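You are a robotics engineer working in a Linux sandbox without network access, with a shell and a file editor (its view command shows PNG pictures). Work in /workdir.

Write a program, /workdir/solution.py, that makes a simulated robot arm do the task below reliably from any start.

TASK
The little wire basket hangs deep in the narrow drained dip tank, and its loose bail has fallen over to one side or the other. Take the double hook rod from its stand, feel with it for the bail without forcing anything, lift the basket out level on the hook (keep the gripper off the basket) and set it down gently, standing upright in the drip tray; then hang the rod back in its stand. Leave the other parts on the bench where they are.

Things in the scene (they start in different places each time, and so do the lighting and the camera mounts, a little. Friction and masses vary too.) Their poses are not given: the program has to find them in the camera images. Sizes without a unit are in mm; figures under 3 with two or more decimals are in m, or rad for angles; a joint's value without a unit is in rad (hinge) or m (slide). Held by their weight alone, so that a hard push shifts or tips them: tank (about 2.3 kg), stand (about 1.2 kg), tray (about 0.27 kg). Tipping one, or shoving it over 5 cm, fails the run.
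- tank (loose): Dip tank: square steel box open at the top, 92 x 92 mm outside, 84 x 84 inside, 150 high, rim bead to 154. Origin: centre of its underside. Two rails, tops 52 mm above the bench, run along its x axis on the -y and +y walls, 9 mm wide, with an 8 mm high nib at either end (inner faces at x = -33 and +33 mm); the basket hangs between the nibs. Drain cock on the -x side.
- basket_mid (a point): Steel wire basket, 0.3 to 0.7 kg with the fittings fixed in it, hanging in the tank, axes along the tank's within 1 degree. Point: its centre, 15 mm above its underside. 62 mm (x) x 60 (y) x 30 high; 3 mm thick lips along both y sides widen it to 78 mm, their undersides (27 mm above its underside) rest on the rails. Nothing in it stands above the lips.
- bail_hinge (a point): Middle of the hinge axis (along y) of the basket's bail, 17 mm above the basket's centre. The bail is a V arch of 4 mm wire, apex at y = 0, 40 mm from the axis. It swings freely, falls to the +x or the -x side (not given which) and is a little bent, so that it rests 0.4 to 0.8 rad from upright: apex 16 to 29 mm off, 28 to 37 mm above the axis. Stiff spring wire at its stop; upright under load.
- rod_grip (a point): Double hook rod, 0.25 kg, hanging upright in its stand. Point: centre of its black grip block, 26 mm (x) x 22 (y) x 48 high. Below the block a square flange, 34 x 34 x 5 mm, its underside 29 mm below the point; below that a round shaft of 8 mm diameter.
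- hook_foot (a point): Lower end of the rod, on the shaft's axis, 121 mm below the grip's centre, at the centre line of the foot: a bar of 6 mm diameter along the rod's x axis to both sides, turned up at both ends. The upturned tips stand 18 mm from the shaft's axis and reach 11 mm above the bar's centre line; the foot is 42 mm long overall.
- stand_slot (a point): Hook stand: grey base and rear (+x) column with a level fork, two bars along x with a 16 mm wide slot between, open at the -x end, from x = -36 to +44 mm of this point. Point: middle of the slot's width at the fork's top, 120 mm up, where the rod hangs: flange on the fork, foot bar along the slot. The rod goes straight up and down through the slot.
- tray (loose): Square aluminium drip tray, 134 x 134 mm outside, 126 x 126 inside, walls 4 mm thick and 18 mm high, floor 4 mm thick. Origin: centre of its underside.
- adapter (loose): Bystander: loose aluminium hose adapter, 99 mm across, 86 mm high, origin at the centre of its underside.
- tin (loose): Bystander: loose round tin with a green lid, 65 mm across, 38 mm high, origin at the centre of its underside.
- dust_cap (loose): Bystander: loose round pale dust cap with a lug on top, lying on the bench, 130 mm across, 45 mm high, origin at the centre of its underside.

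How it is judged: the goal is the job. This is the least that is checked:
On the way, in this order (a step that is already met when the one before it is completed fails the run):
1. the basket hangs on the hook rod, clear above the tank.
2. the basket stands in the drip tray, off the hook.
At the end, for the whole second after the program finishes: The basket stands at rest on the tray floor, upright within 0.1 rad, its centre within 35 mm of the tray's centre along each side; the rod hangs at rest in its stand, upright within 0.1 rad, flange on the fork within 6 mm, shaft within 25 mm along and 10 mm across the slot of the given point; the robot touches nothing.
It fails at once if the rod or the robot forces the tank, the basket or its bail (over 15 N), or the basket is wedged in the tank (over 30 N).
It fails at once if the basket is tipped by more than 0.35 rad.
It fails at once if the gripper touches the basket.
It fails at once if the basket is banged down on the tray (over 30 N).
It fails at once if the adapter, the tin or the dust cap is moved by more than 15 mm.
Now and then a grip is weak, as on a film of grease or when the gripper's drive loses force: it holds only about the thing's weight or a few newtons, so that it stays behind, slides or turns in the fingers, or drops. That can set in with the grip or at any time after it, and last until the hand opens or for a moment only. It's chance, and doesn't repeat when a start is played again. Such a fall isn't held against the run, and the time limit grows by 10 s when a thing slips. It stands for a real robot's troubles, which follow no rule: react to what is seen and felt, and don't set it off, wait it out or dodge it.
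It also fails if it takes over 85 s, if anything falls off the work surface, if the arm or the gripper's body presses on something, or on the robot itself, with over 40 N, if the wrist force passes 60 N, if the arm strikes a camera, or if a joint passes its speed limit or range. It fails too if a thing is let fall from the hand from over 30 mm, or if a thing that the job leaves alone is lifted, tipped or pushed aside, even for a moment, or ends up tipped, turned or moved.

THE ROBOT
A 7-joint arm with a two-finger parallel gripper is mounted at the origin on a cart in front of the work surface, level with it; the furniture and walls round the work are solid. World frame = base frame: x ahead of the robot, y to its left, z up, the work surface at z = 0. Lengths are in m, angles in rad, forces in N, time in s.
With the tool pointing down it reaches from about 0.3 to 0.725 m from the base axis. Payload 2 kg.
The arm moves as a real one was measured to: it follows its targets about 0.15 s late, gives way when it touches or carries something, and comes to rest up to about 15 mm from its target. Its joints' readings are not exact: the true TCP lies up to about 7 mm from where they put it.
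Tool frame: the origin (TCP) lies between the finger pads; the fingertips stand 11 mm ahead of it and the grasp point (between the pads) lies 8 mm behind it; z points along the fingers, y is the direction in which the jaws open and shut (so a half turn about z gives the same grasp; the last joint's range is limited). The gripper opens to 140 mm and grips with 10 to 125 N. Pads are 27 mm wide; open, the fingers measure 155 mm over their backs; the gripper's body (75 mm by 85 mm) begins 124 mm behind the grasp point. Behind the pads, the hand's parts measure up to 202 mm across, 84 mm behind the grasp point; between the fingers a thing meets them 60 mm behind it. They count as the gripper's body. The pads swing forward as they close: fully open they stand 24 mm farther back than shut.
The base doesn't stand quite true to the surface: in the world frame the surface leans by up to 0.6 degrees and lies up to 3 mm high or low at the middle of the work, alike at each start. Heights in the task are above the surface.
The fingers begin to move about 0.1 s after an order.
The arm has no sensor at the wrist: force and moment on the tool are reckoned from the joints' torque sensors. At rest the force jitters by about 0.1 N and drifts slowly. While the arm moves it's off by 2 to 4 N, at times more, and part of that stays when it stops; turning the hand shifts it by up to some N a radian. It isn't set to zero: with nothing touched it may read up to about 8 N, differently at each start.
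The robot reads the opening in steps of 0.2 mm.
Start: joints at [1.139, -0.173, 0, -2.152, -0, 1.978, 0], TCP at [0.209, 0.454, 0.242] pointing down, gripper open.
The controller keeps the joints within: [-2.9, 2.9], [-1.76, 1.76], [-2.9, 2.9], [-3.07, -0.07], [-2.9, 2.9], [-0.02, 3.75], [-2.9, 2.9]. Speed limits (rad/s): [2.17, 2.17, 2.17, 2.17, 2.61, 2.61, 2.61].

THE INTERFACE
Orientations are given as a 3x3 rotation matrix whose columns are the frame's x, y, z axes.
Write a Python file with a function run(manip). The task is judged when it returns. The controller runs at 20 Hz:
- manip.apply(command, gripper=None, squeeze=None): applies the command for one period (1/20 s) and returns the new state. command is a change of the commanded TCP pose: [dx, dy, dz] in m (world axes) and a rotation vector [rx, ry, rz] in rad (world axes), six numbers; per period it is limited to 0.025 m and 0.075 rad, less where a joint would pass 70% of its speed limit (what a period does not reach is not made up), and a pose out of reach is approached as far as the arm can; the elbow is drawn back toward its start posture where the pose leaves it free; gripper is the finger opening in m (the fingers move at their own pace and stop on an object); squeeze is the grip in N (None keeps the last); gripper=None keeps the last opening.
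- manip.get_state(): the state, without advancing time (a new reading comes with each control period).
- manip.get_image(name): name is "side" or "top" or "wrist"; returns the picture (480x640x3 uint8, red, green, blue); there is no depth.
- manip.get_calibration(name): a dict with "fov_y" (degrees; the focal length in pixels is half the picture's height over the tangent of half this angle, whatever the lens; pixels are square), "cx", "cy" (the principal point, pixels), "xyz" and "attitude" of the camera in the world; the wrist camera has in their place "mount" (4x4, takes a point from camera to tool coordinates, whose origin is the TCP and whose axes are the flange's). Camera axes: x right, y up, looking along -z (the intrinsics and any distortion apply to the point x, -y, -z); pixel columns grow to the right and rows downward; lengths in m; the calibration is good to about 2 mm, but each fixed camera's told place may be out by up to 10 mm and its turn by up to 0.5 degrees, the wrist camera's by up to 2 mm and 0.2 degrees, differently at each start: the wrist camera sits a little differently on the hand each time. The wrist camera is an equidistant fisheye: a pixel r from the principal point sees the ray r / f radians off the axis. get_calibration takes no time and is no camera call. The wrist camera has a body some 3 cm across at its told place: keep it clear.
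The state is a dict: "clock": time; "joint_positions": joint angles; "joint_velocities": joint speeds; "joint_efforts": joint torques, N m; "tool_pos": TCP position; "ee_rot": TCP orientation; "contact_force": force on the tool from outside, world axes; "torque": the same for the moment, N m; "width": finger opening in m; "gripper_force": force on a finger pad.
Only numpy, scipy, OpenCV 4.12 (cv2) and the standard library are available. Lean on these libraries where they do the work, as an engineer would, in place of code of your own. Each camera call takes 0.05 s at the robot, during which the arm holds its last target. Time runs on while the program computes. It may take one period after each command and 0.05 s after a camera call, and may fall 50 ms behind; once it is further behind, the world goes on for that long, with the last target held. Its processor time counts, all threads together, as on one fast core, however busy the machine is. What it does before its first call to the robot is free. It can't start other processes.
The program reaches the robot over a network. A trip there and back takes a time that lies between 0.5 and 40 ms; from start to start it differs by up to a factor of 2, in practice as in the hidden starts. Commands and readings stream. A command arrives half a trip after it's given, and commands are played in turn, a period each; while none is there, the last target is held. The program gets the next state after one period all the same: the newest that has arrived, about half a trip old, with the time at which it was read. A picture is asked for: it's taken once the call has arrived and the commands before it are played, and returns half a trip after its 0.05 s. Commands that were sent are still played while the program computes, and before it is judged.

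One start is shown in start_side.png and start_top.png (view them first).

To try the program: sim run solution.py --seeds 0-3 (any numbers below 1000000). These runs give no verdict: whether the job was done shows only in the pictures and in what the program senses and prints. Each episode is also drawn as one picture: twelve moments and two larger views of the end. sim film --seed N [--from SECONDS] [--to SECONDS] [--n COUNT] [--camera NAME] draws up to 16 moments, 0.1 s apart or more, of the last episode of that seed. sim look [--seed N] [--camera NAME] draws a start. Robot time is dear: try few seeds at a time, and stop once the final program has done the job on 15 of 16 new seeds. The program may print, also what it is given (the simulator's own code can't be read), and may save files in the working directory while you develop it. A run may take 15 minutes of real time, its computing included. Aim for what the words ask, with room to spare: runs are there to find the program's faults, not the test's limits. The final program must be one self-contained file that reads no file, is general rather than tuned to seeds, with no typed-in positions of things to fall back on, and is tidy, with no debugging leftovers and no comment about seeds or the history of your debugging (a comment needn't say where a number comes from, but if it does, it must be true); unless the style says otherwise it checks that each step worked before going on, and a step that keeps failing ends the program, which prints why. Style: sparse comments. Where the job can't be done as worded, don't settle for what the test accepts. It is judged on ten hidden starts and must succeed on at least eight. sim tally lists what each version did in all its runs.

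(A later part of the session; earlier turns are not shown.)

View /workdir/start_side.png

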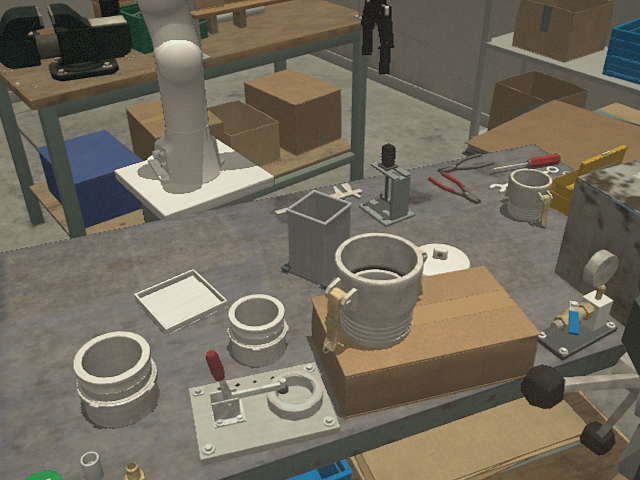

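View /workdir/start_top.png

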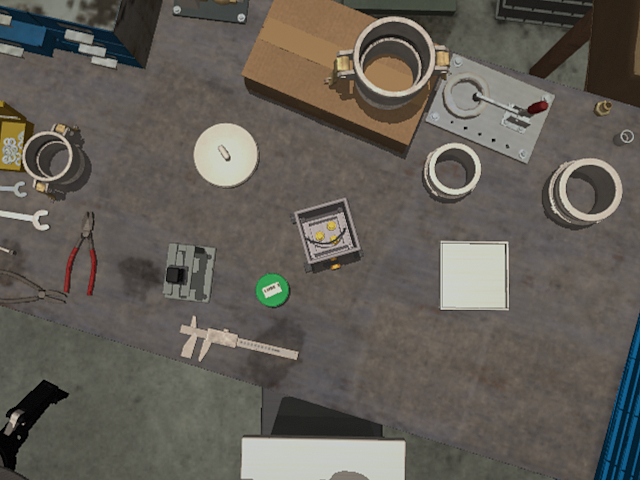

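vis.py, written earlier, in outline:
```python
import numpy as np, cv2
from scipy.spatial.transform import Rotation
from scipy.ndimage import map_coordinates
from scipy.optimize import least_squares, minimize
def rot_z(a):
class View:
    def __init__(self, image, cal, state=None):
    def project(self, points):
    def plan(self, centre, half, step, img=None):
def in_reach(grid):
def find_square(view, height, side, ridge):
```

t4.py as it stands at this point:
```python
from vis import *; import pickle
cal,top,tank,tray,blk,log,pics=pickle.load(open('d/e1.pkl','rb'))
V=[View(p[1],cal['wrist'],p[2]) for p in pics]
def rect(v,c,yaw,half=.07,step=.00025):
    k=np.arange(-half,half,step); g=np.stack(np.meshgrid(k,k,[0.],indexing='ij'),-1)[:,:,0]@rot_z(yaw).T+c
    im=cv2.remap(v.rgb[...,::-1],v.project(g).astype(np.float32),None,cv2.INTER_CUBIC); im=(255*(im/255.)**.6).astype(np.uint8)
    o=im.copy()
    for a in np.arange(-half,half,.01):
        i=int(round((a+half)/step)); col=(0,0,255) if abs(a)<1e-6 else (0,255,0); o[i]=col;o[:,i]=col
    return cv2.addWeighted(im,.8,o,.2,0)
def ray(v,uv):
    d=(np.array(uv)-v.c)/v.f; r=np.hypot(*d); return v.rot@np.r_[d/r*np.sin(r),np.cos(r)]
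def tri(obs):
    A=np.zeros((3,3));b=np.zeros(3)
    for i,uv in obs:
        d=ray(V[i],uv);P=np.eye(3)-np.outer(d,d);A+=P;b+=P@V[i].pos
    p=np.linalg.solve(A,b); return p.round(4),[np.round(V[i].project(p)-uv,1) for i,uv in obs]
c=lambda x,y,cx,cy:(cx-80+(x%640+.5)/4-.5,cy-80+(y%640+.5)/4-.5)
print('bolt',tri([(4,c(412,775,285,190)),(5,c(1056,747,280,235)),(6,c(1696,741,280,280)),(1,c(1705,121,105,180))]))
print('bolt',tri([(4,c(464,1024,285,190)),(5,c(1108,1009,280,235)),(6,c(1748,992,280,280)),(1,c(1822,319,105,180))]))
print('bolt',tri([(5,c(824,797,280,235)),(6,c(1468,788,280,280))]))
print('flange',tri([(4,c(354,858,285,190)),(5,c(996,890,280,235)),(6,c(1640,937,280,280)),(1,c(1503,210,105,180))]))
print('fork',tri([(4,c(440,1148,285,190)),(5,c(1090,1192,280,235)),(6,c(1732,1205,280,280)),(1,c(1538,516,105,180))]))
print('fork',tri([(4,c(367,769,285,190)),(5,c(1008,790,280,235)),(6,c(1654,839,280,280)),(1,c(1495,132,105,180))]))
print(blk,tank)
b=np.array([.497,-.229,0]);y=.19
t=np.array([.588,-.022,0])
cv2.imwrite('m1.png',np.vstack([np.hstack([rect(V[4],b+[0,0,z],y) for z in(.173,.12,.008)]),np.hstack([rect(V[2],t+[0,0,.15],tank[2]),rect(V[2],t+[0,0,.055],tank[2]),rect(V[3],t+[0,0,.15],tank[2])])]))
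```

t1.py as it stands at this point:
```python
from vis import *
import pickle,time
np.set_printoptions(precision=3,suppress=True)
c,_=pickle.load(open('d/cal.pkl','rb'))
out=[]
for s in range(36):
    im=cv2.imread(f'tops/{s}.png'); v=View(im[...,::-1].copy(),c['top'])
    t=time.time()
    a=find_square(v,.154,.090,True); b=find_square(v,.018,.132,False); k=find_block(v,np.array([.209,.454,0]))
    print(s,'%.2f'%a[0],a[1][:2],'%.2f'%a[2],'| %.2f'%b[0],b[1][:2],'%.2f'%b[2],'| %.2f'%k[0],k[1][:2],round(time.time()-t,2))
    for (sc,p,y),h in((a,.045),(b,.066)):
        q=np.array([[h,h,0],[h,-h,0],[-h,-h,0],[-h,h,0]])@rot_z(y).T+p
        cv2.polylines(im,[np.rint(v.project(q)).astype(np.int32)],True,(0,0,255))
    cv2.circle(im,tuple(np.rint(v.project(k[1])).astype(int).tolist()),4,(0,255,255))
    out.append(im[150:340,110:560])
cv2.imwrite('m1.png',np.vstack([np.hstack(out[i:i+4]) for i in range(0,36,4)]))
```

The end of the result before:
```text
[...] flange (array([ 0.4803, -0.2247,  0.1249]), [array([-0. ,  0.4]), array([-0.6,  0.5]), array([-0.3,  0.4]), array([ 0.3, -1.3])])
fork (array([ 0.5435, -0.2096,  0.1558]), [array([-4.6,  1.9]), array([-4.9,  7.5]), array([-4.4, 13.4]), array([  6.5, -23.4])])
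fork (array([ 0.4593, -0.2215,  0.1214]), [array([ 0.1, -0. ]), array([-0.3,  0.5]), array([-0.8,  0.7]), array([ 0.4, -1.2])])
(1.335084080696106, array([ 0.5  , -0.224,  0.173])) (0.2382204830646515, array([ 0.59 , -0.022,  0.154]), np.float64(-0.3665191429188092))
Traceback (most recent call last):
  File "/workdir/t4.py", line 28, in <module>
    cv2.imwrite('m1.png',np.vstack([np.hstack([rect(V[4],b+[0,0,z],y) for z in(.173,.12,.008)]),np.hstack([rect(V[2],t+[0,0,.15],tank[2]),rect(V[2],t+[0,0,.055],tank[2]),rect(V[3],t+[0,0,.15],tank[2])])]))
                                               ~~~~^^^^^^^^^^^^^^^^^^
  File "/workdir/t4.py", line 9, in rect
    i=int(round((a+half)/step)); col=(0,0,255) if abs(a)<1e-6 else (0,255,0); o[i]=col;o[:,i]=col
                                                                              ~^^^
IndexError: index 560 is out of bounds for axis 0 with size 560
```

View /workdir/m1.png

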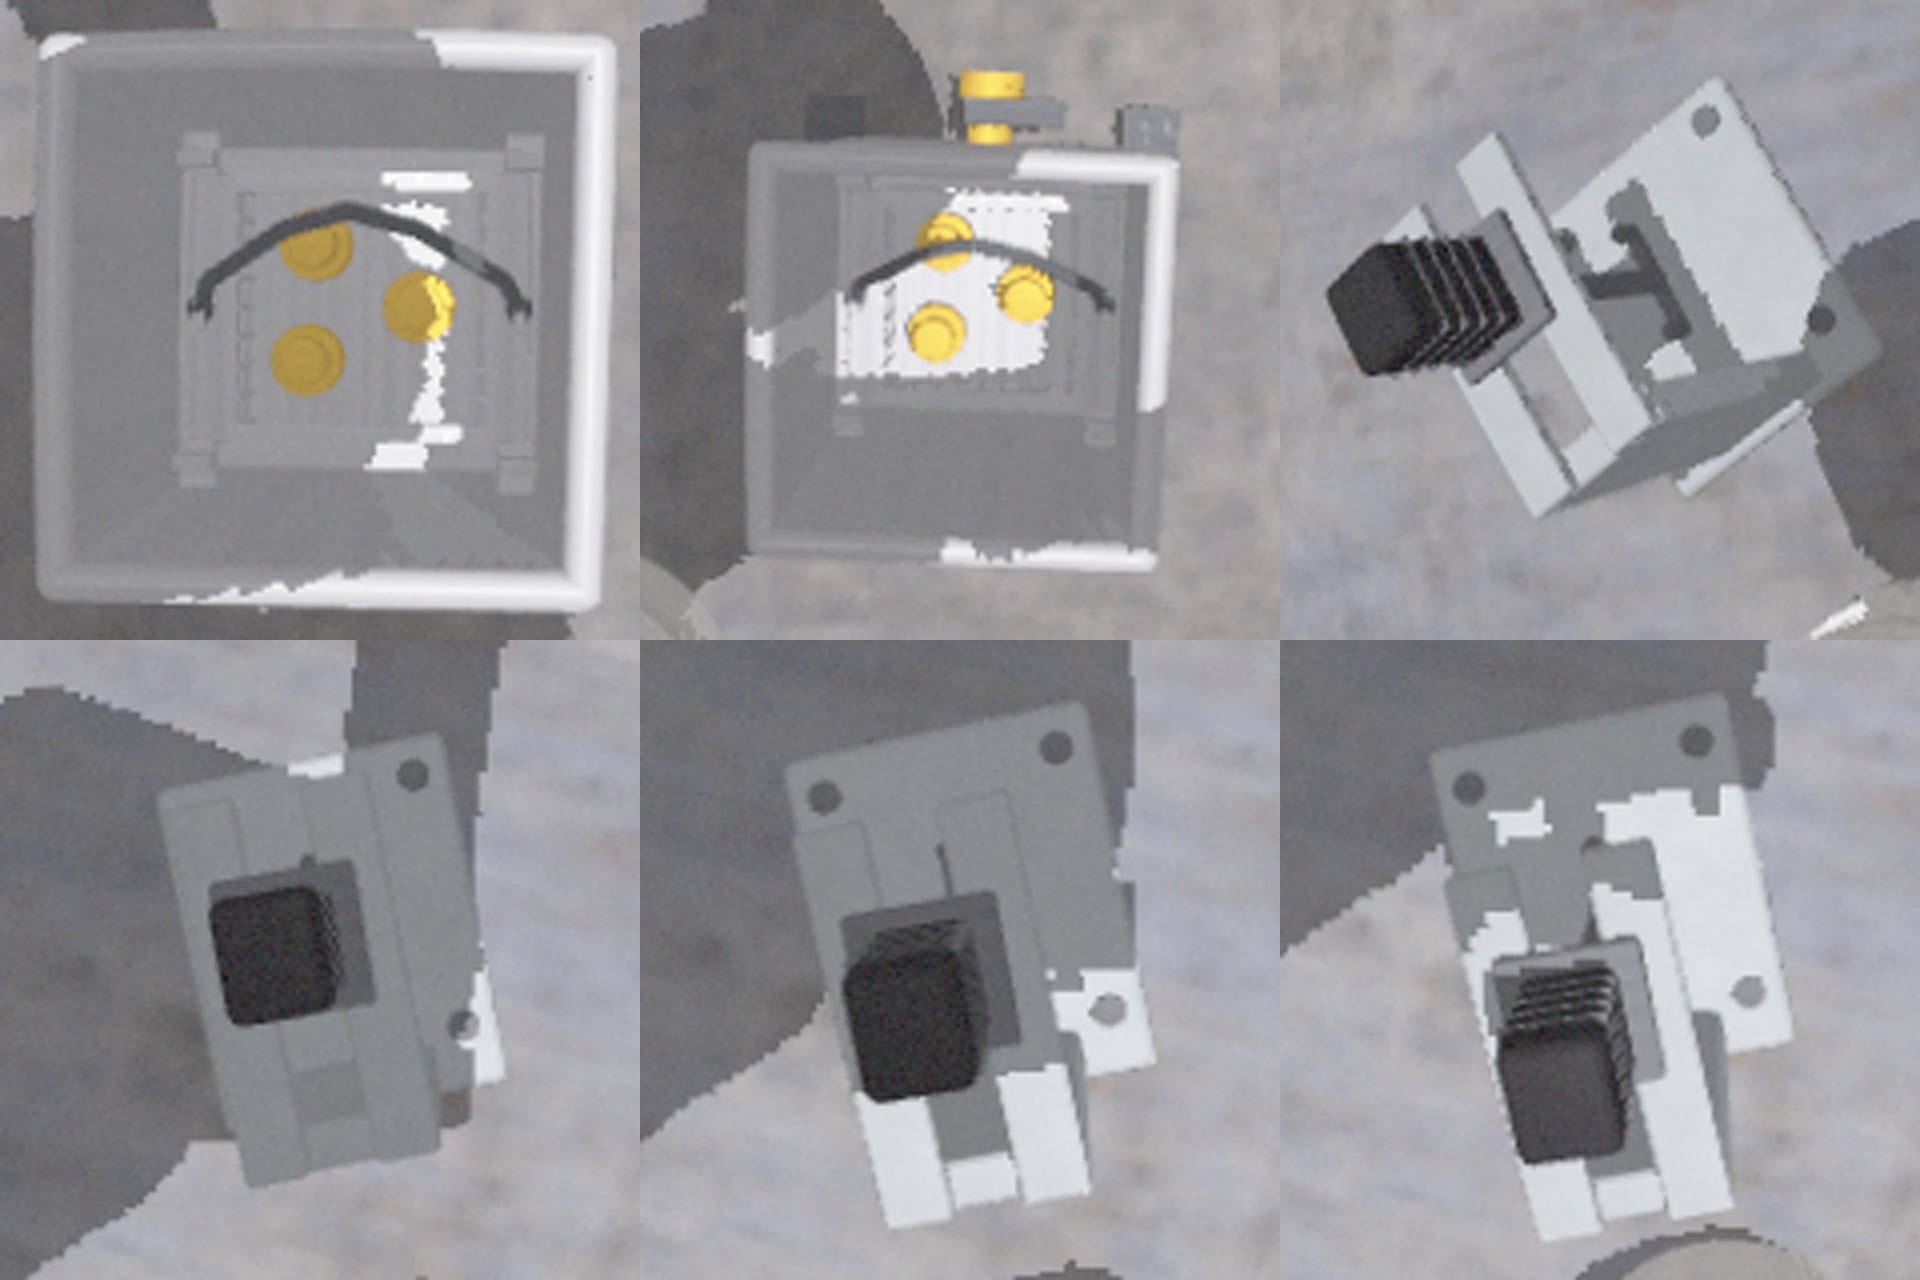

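```bash
cd /workdir; sed -i 's/np.arange(-half,half,.01)/np.arange(-half,half-.001,.01)/; s/b=np.array(\[.497,-.229,0\]);y=.19/b=np.array([.5,-.2384,0]);y=.178/; s/t=np.array(\[.588,-.022,0\])/t=np.array([.59,-.031,0])/; s/(.173,.12,.008)/(.173,.12,.010)/' t4.py; python3 t4.py >/dev/null
```

View /workdir/m1.png

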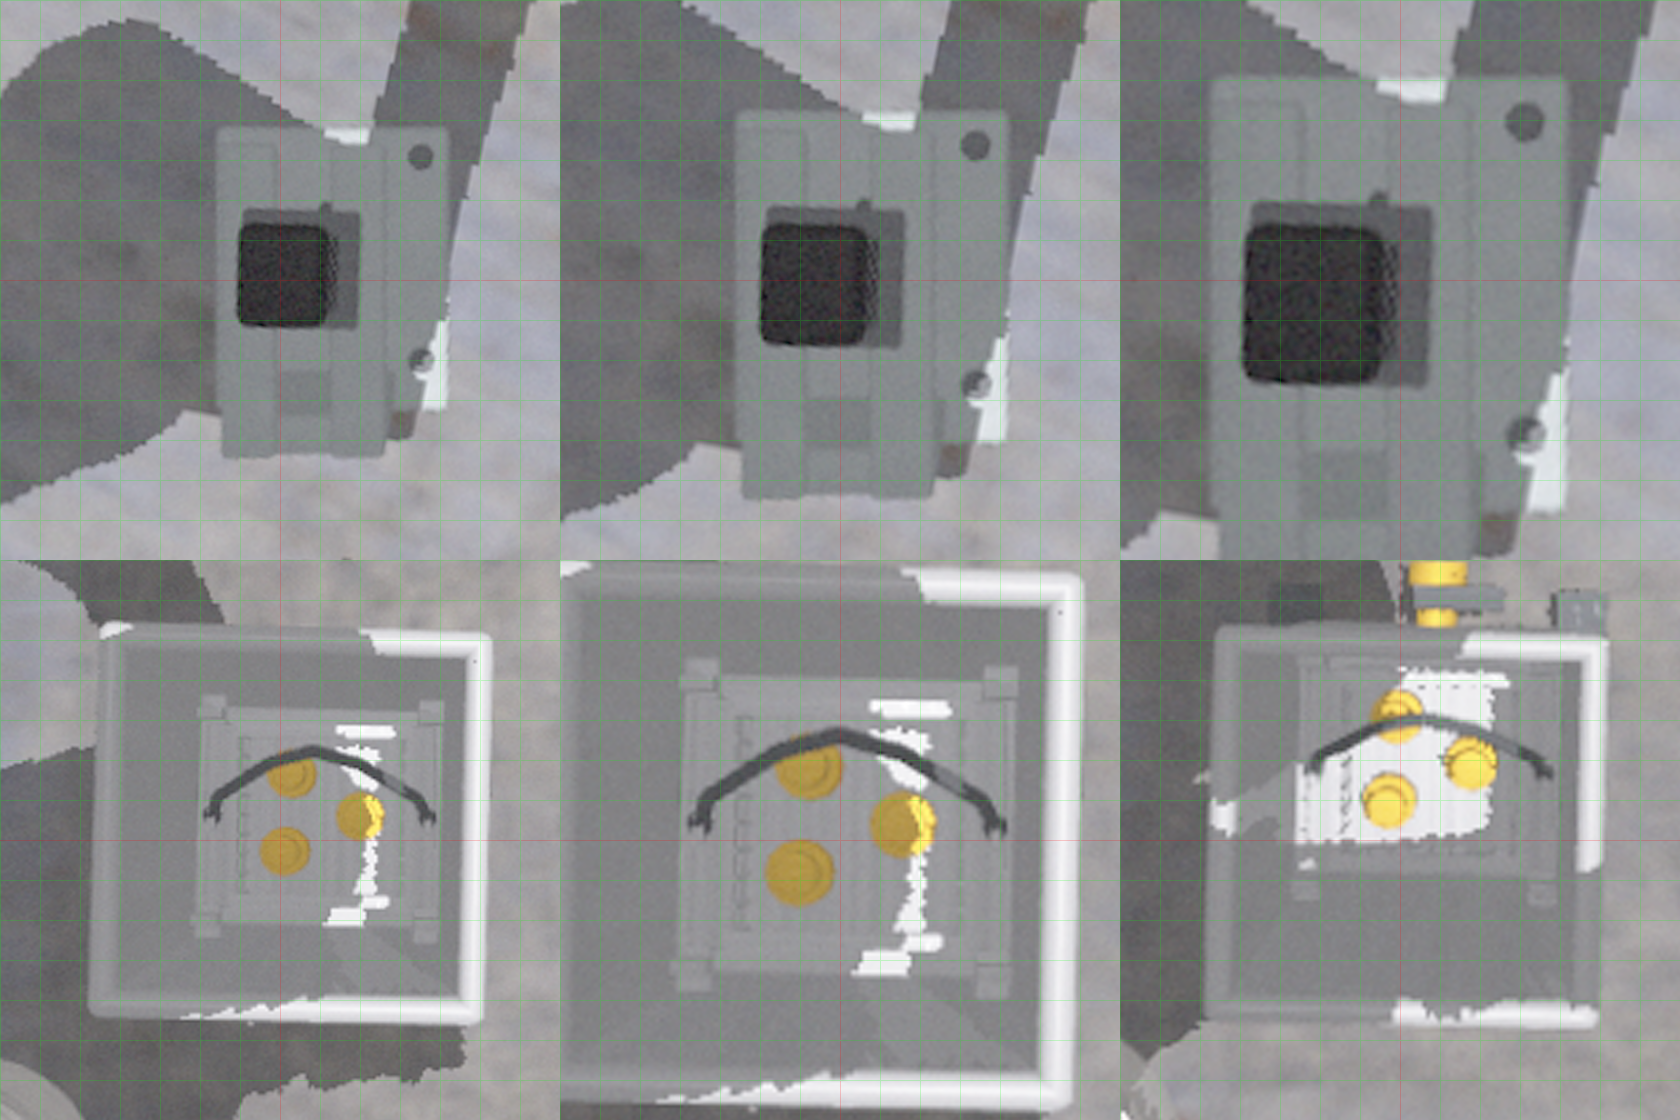

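```bash
cd /workdir; cat > vis.py <<'E'
"""Lift the basket out of the dip tank with the hook rod, set it in the tray and hang the rod back."""
from collections import deque

import cv2
import numpy as np
from scipy.optimize import least_squares
from scipy.spatial.transform import Rotation

MM = 1e-3
DT = 0.05
UP = np.array([0.0, 0.0, 1.0])
DOWNWARD = np.diag([1.0, -1.0, -1.0])


class Failure(Exception):
    pass


def rot_z(angle):
    return Rotation.from_rotvec(angle * UP).as_matrix()


def turn_between(start, end):
    return Rotation.from_matrix(end @ start.T).as_rotvec()


def turned(rot, rotvec):
    return Rotation.from_rotvec(rotvec).as_matrix() @ rot


def unit(v):
    return v / (np.linalg.norm(v, axis=-1, keepdims=True) + 1e-12)


def limited(v, size):
    return v * min(1.0, size / (np.linalg.norm(v) + 1e-12))


def wrap_half(angle):
    return (angle + np.pi / 2) % np.pi - np.pi / 2


def span(half, step):
    n = round(half / step)
    return np.arange(-n, n + 1) * step


# ---------------------------------------------------------------- edge models

def edges(corners, spacing, sign=0, radius=0.0, closed=False):
    """Samples of a polyline in mm, as rows of point, tangent, contrast sign and silhouette offset.

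    Sign +1: brighter on the right of the line as the camera sees it; 0: either way.
    """
    corners = np.array(corners, float)
    rows = []
    for a, b in zip(corners, np.roll(corners, -1, 0) if closed else corners[1:]):
        n = max(1, round(np.linalg.norm(b - a) / spacing))
        rows += [[*(a + (b - a) * (i + 1) / (n + 1)) * MM, *unit(b - a), sign, radius * MM] for i in range(n)]
    return np.array(rows)


def outline(x0, x1, y, z, spacing, sign=0, radius=0.0):
    return edges([(x0, -y, z), (x1, -y, z), (x1, y, z), (x0, y, z)], spacing, sign, radius, closed=True)


def dark_wire(corners, spacing, radius):
    return np.vstack([edges(corners, spacing, s, s * radius) for s in (1, -1)])


RIM = np.vstack([outline(-46, 46, 46, 151, 5, 0, 3), outline(-42.5, 42.5, 42.5, 151, 5, 1)])
TRAY = np.vstack([outline(-67, 67, 67, 18, 7, -1)])
BAIL = dark_wire([(0, -37, 2), (0, -35, 10.5), (0, -17.5, 31), (0, 0, 40),
                  (0, 17.5, 31), (0, 35, 10.5), (0, 37, 2)], 4, 2)
BLOCK_IN_STAND = np.vstack([outline(-13, 13, 11, 172, 3, 1), outline(-17, 17, 17, 125, 4, 1)])
STAND = np.vstack([BLOCK_IN_STAND, outline(-36, 54, 24, 120, 6), outline(-50, 58, 45, 9, 9),
                   *(edges([(x0, y, 120), (x1, y, 120)], 6) for y in (-8, 8) for x0, x1 in ((-36, -18), (24, 44)))])


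def placed(model, pos, rot):
    """The model's rows for one pose, or for a batch of poses."""
    back = np.swapaxes(rot, -1, -2)
    points, tangents = np.broadcast_arrays(model[:, :3] @ back + pos[..., None, :], model[:, 3:6] @ back)
    return points, tangents, model[:, 6], model[:, 7]


def upright(model):
    """Pose parameters: x, y, z, yaw."""
    return lambda p: placed(model, p[..., :3], Rotation.from_rotvec(p[..., 3:4] * UP).as_matrix())


def bail_shape(p):
    """Pose parameters: x, y, z of the hinge, yaw, lean toward +x."""
    return placed(BAIL, p[..., :3], Rotation.from_euler("ZY", p[..., 3:5]).as_matrix())


# ---------------------------------------------------------------- vision

def sample(image, uv):
    flat = uv.reshape(-1, uv.shape[-2], 2).astype(np.float32)
    return cv2.remap(image, flat, None, cv2.INTER_LINEAR).reshape(uv.shape[:-1] + image.shape[2:])


class View:
    """One picture with the pose of its camera."""

    def __init__(self, image, cal, state=None):
        self.rgb = image
        self.shade = np.log(cv2.cvtColor(image, cv2.COLOR_RGB2GRAY).astype(np.float32) + 20)
        soft = cv2.GaussianBlur(self.shade, (0, 0), 0.8)
        self.slope = np.dstack([cv2.Sobel(soft, -1, 1, 0, scale=1 / 8), cv2.Sobel(soft, -1, 0, 1, scale=1 / 8)])
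        self.focal = image.shape[0] / 2 / np.tan(np.radians(cal["fov_y"]) / 2)
        self.centre = np.array([cal["cx"], cal["cy"]])
        self.fisheye = "mount" in cal
        if self.fisheye:
            mount = np.asarray(cal["mount"])
            self.tcp, self.hand = np.array(state["tool_pos"]), np.array(state["ee_rot"])
            self.pos, rot = self.tcp + self.hand @ mount[:3, 3], self.hand @ mount[:3, :3]
        else:
            self.pos, rot = np.asarray(cal["xyz"]), np.asarray(cal["attitude"])
        self.rot = rot * [1, -1, -1]

    def project(self, points):
        p = (points - self.pos) @ self.rot
        if self.fisheye:
            r = np.hypot(p[..., 0], p[..., 1]) + 1e-12
            scale = np.arctan2(r, p[..., 2]) / r
        else:
            scale = 1 / p[..., 2]
        return self.centre + self.focal * p[..., :2] * scale[..., None]

    def trace(self, points, tangents, sign, radius):
        """Pixels and right-hand normals of a placed model's edges."""
        if radius.any():
            points = points + radius[:, None] * unit(np.cross(points - self.pos, tangents))
        uv = self.project(points)
        along = unit(self.project(points + MM * tangents) - uv)
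        return uv, along[..., ::-1] * [-1, 1]

    def match(self, shape):
        """How well the picture's edges agree with a placed model, up to 1, whatever their contrast."""
        uv, normal = self.trace(*shape)
        slope = sample(self.slope, uv)
        agree = (slope * normal).sum(-1) / np.sqrt((slope ** 2).sum(-1) + 0.015 ** 2)
        return (agree ** 2 * np.where(shape[2] == 0, 1, np.sign(agree) * shape[2])).mean(-1)

    def nearest_edges(self, shape, reach):
        uv, normal = self.trace(*shape)
        offsets = span(reach, 0.2)
        slope = (sample(self.slope, uv[:, None] + offsets[:, None] * normal[:, None]) * normal[:, None]).sum(-1)
        sign = shape[2][:, None]
        slope = np.where(sign == 0, np.abs(slope), slope * sign)
        peak = np.zeros_like(slope)
        inner = slope[:, 1:-1]
        peak[:, 1:-1] = np.where((inner >= slope[:, :-2]) & (inner > slope[:, 2:]), inner.clip(0), 0)
        merit = peak / (peak + 0.015) * np.exp(-0.5 * (offsets / reach) ** 2)
        return uv + offsets[merit.argmax(1), None] * normal, normal, merit.max(1)


def search(view, shape, guess, offsets):
    """Best pose on a grid round the guess; offsets holds one list of steps for each parameter."""
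    poses = np.stack(np.meshgrid(*offsets, indexing="ij"), -1).reshape(-1, len(guess)) + guess

    def thinned(batch):
        points, tangents, sign, radius = shape(batch)
        keep = slice(None, None, 1 + len(sign) // 90)
        return points[:, keep], tangents[:, keep], sign[keep], radius[keep]

    scores = np.concatenate([view.match(thinned(batch)) for batch in np.array_split(poses, 1 + len(poses) // 500)])
    return poses[scores.argmax()]


def refine(views, shape, pose, spread):
    """Fit the pose to the nearest edges; spread is how far each parameter is expected to move."""
    start, spread = np.array(pose, float), np.array(spread, float)
    step = np.zeros(len(start))
    for reach in (3.0, 2.0, 1.4):
        found = [view.nearest_edges(shape(start + step * spread), reach) for view in views]

        def misfit(x):
            model = shape(start + x * spread)
            return np.concatenate([x, *(((view.trace(*model)[0] - uv) * normal).sum(-1) * weight
                                        for view, (uv, normal, weight) in zip(views, found))])

        step = least_squares(misfit, step, loss="soft_l1", f_scale=0.4, max_nfev=8).x
    pose = start + step * spread
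    return pose, min(view.match(shape(pose)) for view in views)


def plan_view(view, height, step):
    """The level plane at this height in front of the robot: picture, its points, and those in reach."""
    grid = np.stack(np.meshgrid(span(0.3, step) + 0.5, span(0.5, step), [height], indexing="ij"), -1)[:, :, 0]
    radius = np.hypot(grid[..., 0], grid[..., 1])
    return sample(view.shade, view.project(grid)), grid, (radius > 0.3) & (radius < 0.725)


def find_square(view, height, side, is_rim):
    """Best bright square (or square rim) at this height, as x, y, 0, yaw."""
    step = 2 * MM
    image, grid, reachable = plan_view(view, height, step)
    size, half = image.shape[::-1], round(side / 2 / step)
    best, pose = -np.inf, None
    for degrees in range(-45, 45, 3):
        turn = cv2.getRotationMatrix2D((size[0] / 2, size[1] / 2), -degrees, 1)
        level = cv2.warpAffine(image, turn, size, borderMode=cv2.BORDER_REPLICATE)
        sides = []
        for axis in (0, 1):
            for way in (-1, 1):
                inner, outer = np.roll(level, 2 * way, axis), np.roll(level, -2 * way, axis)
                contrast = level - np.maximum(inner, outer) if is_rim else np.maximum(level, inner) - outer
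                length = (2 * half - 3, 1) if axis == 0 else (1, 2 * half - 3)
                sides.append(np.roll(cv2.blur(contrast.clip(-0.1, 0.3), length), -way * half, axis))
        score = (np.min(sides, 0) + np.mean(sides, 0)) * cv2.warpAffine(reachable.astype(np.uint8), turn, size)
        _, top, _, at = cv2.minMaxLoc(score)
        if top > best:
            col, row = np.rint(cv2.invertAffineTransform(turn) @ [*at, 1]).astype(int)
            best, pose = top, np.array([*grid[row, col, :2], 0, np.radians(degrees)])
    return pose, best


def find_stand(view):
    """Of the small dark patches in reach, the one that has the stand's outline round it."""
    image, grid, reachable = plan_view(view, 0.173, 2 * MM)
    darkness = (cv2.blur(image, (31, 31)) - cv2.blur(image, (9, 9))) * reachable
    fits = []
    for _ in range(4):
        col, row = cv2.minMaxLoc(darkness)[3]
        cv2.circle(darkness, (col, row), 25, 0, -1)
        near = span(4 * MM, 2 * MM)
        pose = search(view, upright(STAND), [*grid[row, col, :2], 0, 0], [near, near, [0], span(np.pi, 0.08)])
        fits.append((pose, view.match(upright(STAND)(pose))))
    return refine([view], upright(STAND), max(fits, key=lambda fit: fit[1])[0], [3 * MM, 3 * MM, MM, 0.1])


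def find_bail(view, hinge, yaws):
    """The bail lying at its stop, as hinge x, y, z, yaw and lean."""
    fits = []
    for yaw in yaws:
        near = span(3 * MM, 1.5 * MM)
        leans = np.outer([-1, 1], np.arange(0.35, 0.9, 0.05)).ravel()
        pose = search(view, bail_shape, [*hinge, yaw, 0], [near, near, [0], [0], leans])
        fits.append(refine([view], bail_shape, pose, [2 * MM, 2 * MM, 0.3 * MM, 0.02, 0.1]))
    return max(fits, key=lambda fit: fit[1])
E
cat > dbg.py <<'E'
import cv2,numpy as np
def overlay(v,shapes,h=100,k=3,txt=''):
    uv=np.vstack([v.trace(*s)[0] for s in shapes]); c=np.rint((uv.min(0)+uv.max(0))/2).astype(int)
    im=cv2.getRectSubPix(np.ascontiguousarray(v.rgb[...,::-1]),(2*h+1,2*h+1),(float(c[0]),float(c[1]))); im=(255*(im/255.)**.6).astype(np.uint8)
    im=cv2.resize(im,None,fx=k,fy=k,interpolation=cv2.INTER_CUBIC)
    for p in (uv-c+h+.5)*k-.5: cv2.circle(im,tuple(np.rint(p).astype(int).tolist()),1,(0,0,255),-1)
    cv2.putText(im,txt,(4,14),0,.5,(0,255,255))
    return im
def sheet(I,n,fn):
    I=list(I); I+=[I[0]*0]*(-len(I)%n); cv2.imwrite(fn,np.vstack([np.hstack(I[i:i+n]) for i in range(0,len(I),n)]))
E
cat > t1.py <<'E'
from vis import *; from dbg import *
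import pickle,time
np.set_printoptions(precision=4,suppress=True,linewidth=200)
c,_=pickle.load(open('d/cal.pkl','rb'))
out=[]
for s in range(36):
    im=cv2.imread(f'tops/{s}.png'); v=View(im[...,::-1].copy(),c['top'])
    t=time.time()
    a=find_square(v,.151,.092,True); b=find_square(v,.018,.132,False); k=find_stand(v)
    print(s,*[f'{x[0]} {x[1]:.2f} |' for x in (a,b,k)],round(time.time()-t,2))
    out.append(overlay(v,[upright(STAND)(k[0])],45,3))
sheet(out,7,'m2.png')
cal,top,tank,tray,blk,log,pics=pickle.load(open('d/e1.pkl','rb'))
V=[View(p[1],cal['wrist'],p[2]) for p in pics]; v=View(top,cal['top']); out=[]
a=find_square(v,.151,.092,True)[0]; b=find_square(v,.018,.132,False)[0]; k=find_stand(v)[0]
for M,g,idx in((RIM,a,(1,2,3)),(STAND,k,(4,5,6)),(TRAY,b,(0,))):
  for i in idx:
    t=time.time();n=span(.026,.002)
    p=search(V[i],upright(M),g,[n,n,[0],span(.05,.05)]); p,sc=refine([V[i]],upright(M),p,[.005,.005,.005,.05]); print(i,p,sc,time.time()-t)
    sh=[upright(M)(p)]
    if M is RIM:
        q,sc=find_bail(V[i],p[:3]+[0,0,.057],[p[3],p[3]+np.pi/2]); print('  bail',q,sc); sh.append(bail_shape(q))
    out.append(overlay(V[i],sh,80,3))
  print('all',refine([V[i] for i in idx],upright(M),p,[.005,.005,.005,.05]))
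sheet(out,4,'m1.png')
E
python3 t1.py
```

View /workdir/m1.png

View /workdir/m2.png

```text
0 [ 0.59   -0.022   0.     -0.3665] 0.55 | [ 0.522   0.296   0.     -0.4189] 0.60 | [ 0.4996 -0.2181 -0.      0.1798] 0.51 | 0.63
1 [0.606  0.022  0.     0.1047] 0.47 | [ 0.546   0.296   0.     -0.2618] 0.60 | [ 0.5294 -0.2253 -0.0001  0.2911] 0.55 | 0.61
2 [ 0.582  -0.004   0.     -0.2618] 0.22 | [ 0.52    0.292   0.     -0.2618] 0.60 | [ 0.5126 -0.2318 -0.     -0.0762] 0.42 | 0.61
3 [ 0.568  -0.016   0.      0.0524] 0.36 | [0.486 0.262 0.    0.   ] 0.60 | [ 0.542  -0.2622  0.0001 -0.2471] 0.55 | 0.61
4 [ 0.598   0.026   0.     -0.3142] 0.54 | [0.484 0.278 0.    0.   ] 0.60 | [ 0.5255 -0.2251  0.     -0.2251] 0.52 | 0.52
5 [ 0.608   0.048   0.     -0.1047] 0.18 | [ 0.482  -0.21    0.     -0.2094] 0.59 | [ 0.469   0.2506 -0.     -0.3107] 0.59 | 0.55
6 [ 0.602   0.006   0.     -0.1047] 0.26 | [ 0.528  -0.264   0.      0.2618] 0.60 | [ 0.7128 -0.1029  0.      1.3159] 0.50 | 0.59
7 [ 0.608   0.078   0.     -0.2094] 0.46 | [ 0.504   0.332   0.     -0.1571] 0.60 | [ 0.5455 -0.2173 -0.0001  0.2411] 0.55 | 0.62
8 [0.57   0.07   0.     0.2618] 0.39 | [ 0.482  -0.246   0.     -0.1571] 0.60 | [ 0.5239  0.2586  0.     -0.0197] 0.59 | 0.57
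9 [ 0.624  -0.036   0.     -0.1047] 0.51 | [ 0.526  -0.276   0.      0.0524] 0.59 | [ 0.5175  0.2771  0.0001 -2.7365] 0.52 | 0.6
10 [ 0.626   0.008   0.     -0.2618] 0.28 | [ 0.508   0.268   0.     -0.1047] 0.60 | [ 0.5154 -0.1782 -0.      0.2974] 0.55 | 0.61
11 [ 0.544   0.012   0.     -0.4189] 0.51 | [ 0.514 -0.248  0.     0.   ] 0.60 | [ 0.4623  0.2933 -0.     -0.3151] 0.53 | 0.6
12 [ 0.572   0.068   0.     -0.3142] 0.10 | [0.504 0.264 0.    0.   ] 0.60 | [ 0.5361 -0.1983 -0.0001 -0.3114] 0.48 | 0.61
13 [ 0.628   0.046   0.     -0.1571] 0.43 | [0.49   0.298  0.     0.2618] 0.60 | [ 0.5573 -0.2096 -0.     -0.3288] 0.35 | 0.6
14 [0.598  0.002  0.     0.3142] 0.46 | [ 0.496  -0.25    0.     -0.3142] 0.60 | [0.4988 0.2817 0.     0.2167] 0.73 | 0.68
15 [ 0.606   0.042   0.     -0.3665] 0.55 | [ 0.508  -0.226   0.      0.3142] 0.57 | [ 0.7116 -0.1093 -0.      1.2897] 0.48 | 0.67
16 [ 0.602   0.002   0.     -0.1571] 0.22 | [0.524  0.232  0.     0.1571] 0.60 | [ 0.4786 -0.2162 -0.      0.2486] 0.57 | 0.62
17 [ 0.626  -0.022   0.     -0.1047] 0.55 | [ 0.544  -0.29    0.      0.1047] 0.60 | [ 0.4974  0.2619  0.     -0.1392] 0.50 | 0.62
18 [ 0.582   0.028   0.     -0.3142] 0.23 | [ 0.508  -0.282   0.      0.2094] 0.60 | [ 0.5428  0.2543 -0.      0.0513] 0.54 | 0.67
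19 [ 0.58    0.062   0.     -0.3142] 0.30 | [ 0.498  -0.216   0.     -0.0524] 0.60 | [ 0.4917  0.278  -0.0001  0.0318] 0.55 | 0.62
20 [0.572  0.024  0.     0.0524] 0.24 | [ 0.53   -0.236   0.     -0.1571] 0.60 | [ 0.4932  0.2566 -0.      0.4284] 0.67 | 0.64
21 [ 0.548   0.042   0.     -0.4189] 0.31 | [0.476  0.322  0.     0.1047] 0.60 | [ 0.4746 -0.2004  0.0001  0.2397] 0.50 | 0.57
22 [ 0.562  -0.016   0.      0.0524] 0.21 | [ 0.46   -0.244   0.     -0.3665] 0.60 | [ 0.4926  0.2855 -0.      0.1609] 0.46 | 0.58
23 [ 0.61    0.048   0.     -0.3665] 0.25 | [ 0.534   0.32    0.     -0.1571] 0.60 | [ 0.5273 -0.2261 -0.0001 -0.257 ] 0.79 | 0.58
24 [ 0.588 -0.004  0.     0.   ] 0.60 | [ 0.528   0.272   0.     -0.0524] 0.59 | [ 0.7183 -0.1167 -0.      1.1086] 0.47 | 0.54
25 [ 0.572  -0.022   0.     -0.1047] 0.28 | [0.486  0.268  0.     0.3142] 0.60 | [ 0.485  -0.2339 -0.      0.2112] 0.54 | 0.57
26 [ 0.562   0.034   0.     -0.1571] 0.27 | [ 0.474   0.25    0.     -0.2094] 0.60 | [ 0.4941 -0.2075  0.     -0.135 ] 0.52 | 0.65
27 [ 0.614   0.012   0.     -0.2094] 0.17 | [ 0.56    0.31    0.     -0.2618] 0.60 | [ 0.5064 -0.18   -0.     -0.2665] 0.51 | 0.63
28 [ 0.616   0.074   0.     -0.3665] 0.58 | [0.474  0.286  0.     0.2618] 0.60 | [ 0.5133 -0.1965  0.      0.4526] 0.58 | 0.62
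29 [ 0.542   0.014   0.     -0.2094] 0.36 | [0.468  0.24   0.     0.0524] 0.60 | [ 0.4616 -0.2544 -0.0001 -0.0867] 0.54 | 0.62
30 [0.582  0.     0.     0.1047] 0.20 | [ 0.51   -0.244   0.      0.1047] 0.60 | [ 0.5454  0.2867 -0.     -0.1167] 0.46 | 0.61
31 [ 0.622  -0.02    0.     -0.0524] 0.22 | [0.526  0.254  0.     0.3665] 0.60 | [ 0.7093 -0.0929 -0.      1.228 ] 0.54 | 0.54
32 [ 0.56    0.034   0.     -0.1571] 0.38 | [ 0.526  -0.24    0.      0.0524] 0.60 | [0.515  0.303  0.     0.1722] 0.51 | 0.56
33 [ 0.562   0.01    0.     -0.1571] 0.30 | [ 0.492   0.25    0.     -0.3665] 0.60 | [ 0.463  -0.253   0.0001  0.256 ] 0.59 | 0.56
34 [0.564  0.054  0.     0.1571] 0.35 | [ 0.532  -0.216   0.      0.1571] 0.60 | [0.5101 0.287  0.     0.6135] 0.43 | 0.58
35 [0.574  0.016  0.     0.3665] 0.46 | [ 0.524  -0.218   0.     -0.2618] 0.60 | [ 0.4834  0.2361 -0.0001  0.2939] 0.51 | 0.6
1 [ 0.5872 -0.0276  0.0006 -0.3948] 0.9359941622141944 0.09652113914489746
  bail [ 0.5886 -0.0284  0.0576 -0.3952 -0.5939] 0.9541566032994485
2 [ 0.5871 -0.0267  0.0009 -0.3913] 0.9336217158584219 0.10098052024841309
  bail [ 0.5886 -0.0275  0.0579 -0.3947 -0.5944] 0.9489800063756764
3 [ 0.587  -0.0281  0.0018 -0.3921] 0.8446861531097382 0.0918416976928711
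  bail [ 0.5884 -0.0293  0.0588 -0.3866 -0.5857] 0.9360129407177951
all (array([ 0.587 , -0.0274,  0.0012, -0.3924]), np.float64(0.8518444932736786))
4 [ 0.4991 -0.2398  0.0051  0.1777] 0.6706470821108953 0.08484888076782227
5 [ 0.4988 -0.2389 -0.      0.1832] 0.6487498265747368 0.0989840030670166
6 [ 0.4982 -0.2384  0.0008  0.1725] 0.5580584703741941 0.08506155014038086
all (array([ 0.4989, -0.2385, -0.0002,  0.1715]), np.float64(0.5387462876352312))
0 [ 0.5239  0.2894 -0.0001 -0.4041] 0.97168850693742 0.06858348846435547
all (array([ 0.5239,  0.2894, -0.0002, -0.4038]), np.float64(0.9716861587313997))
```

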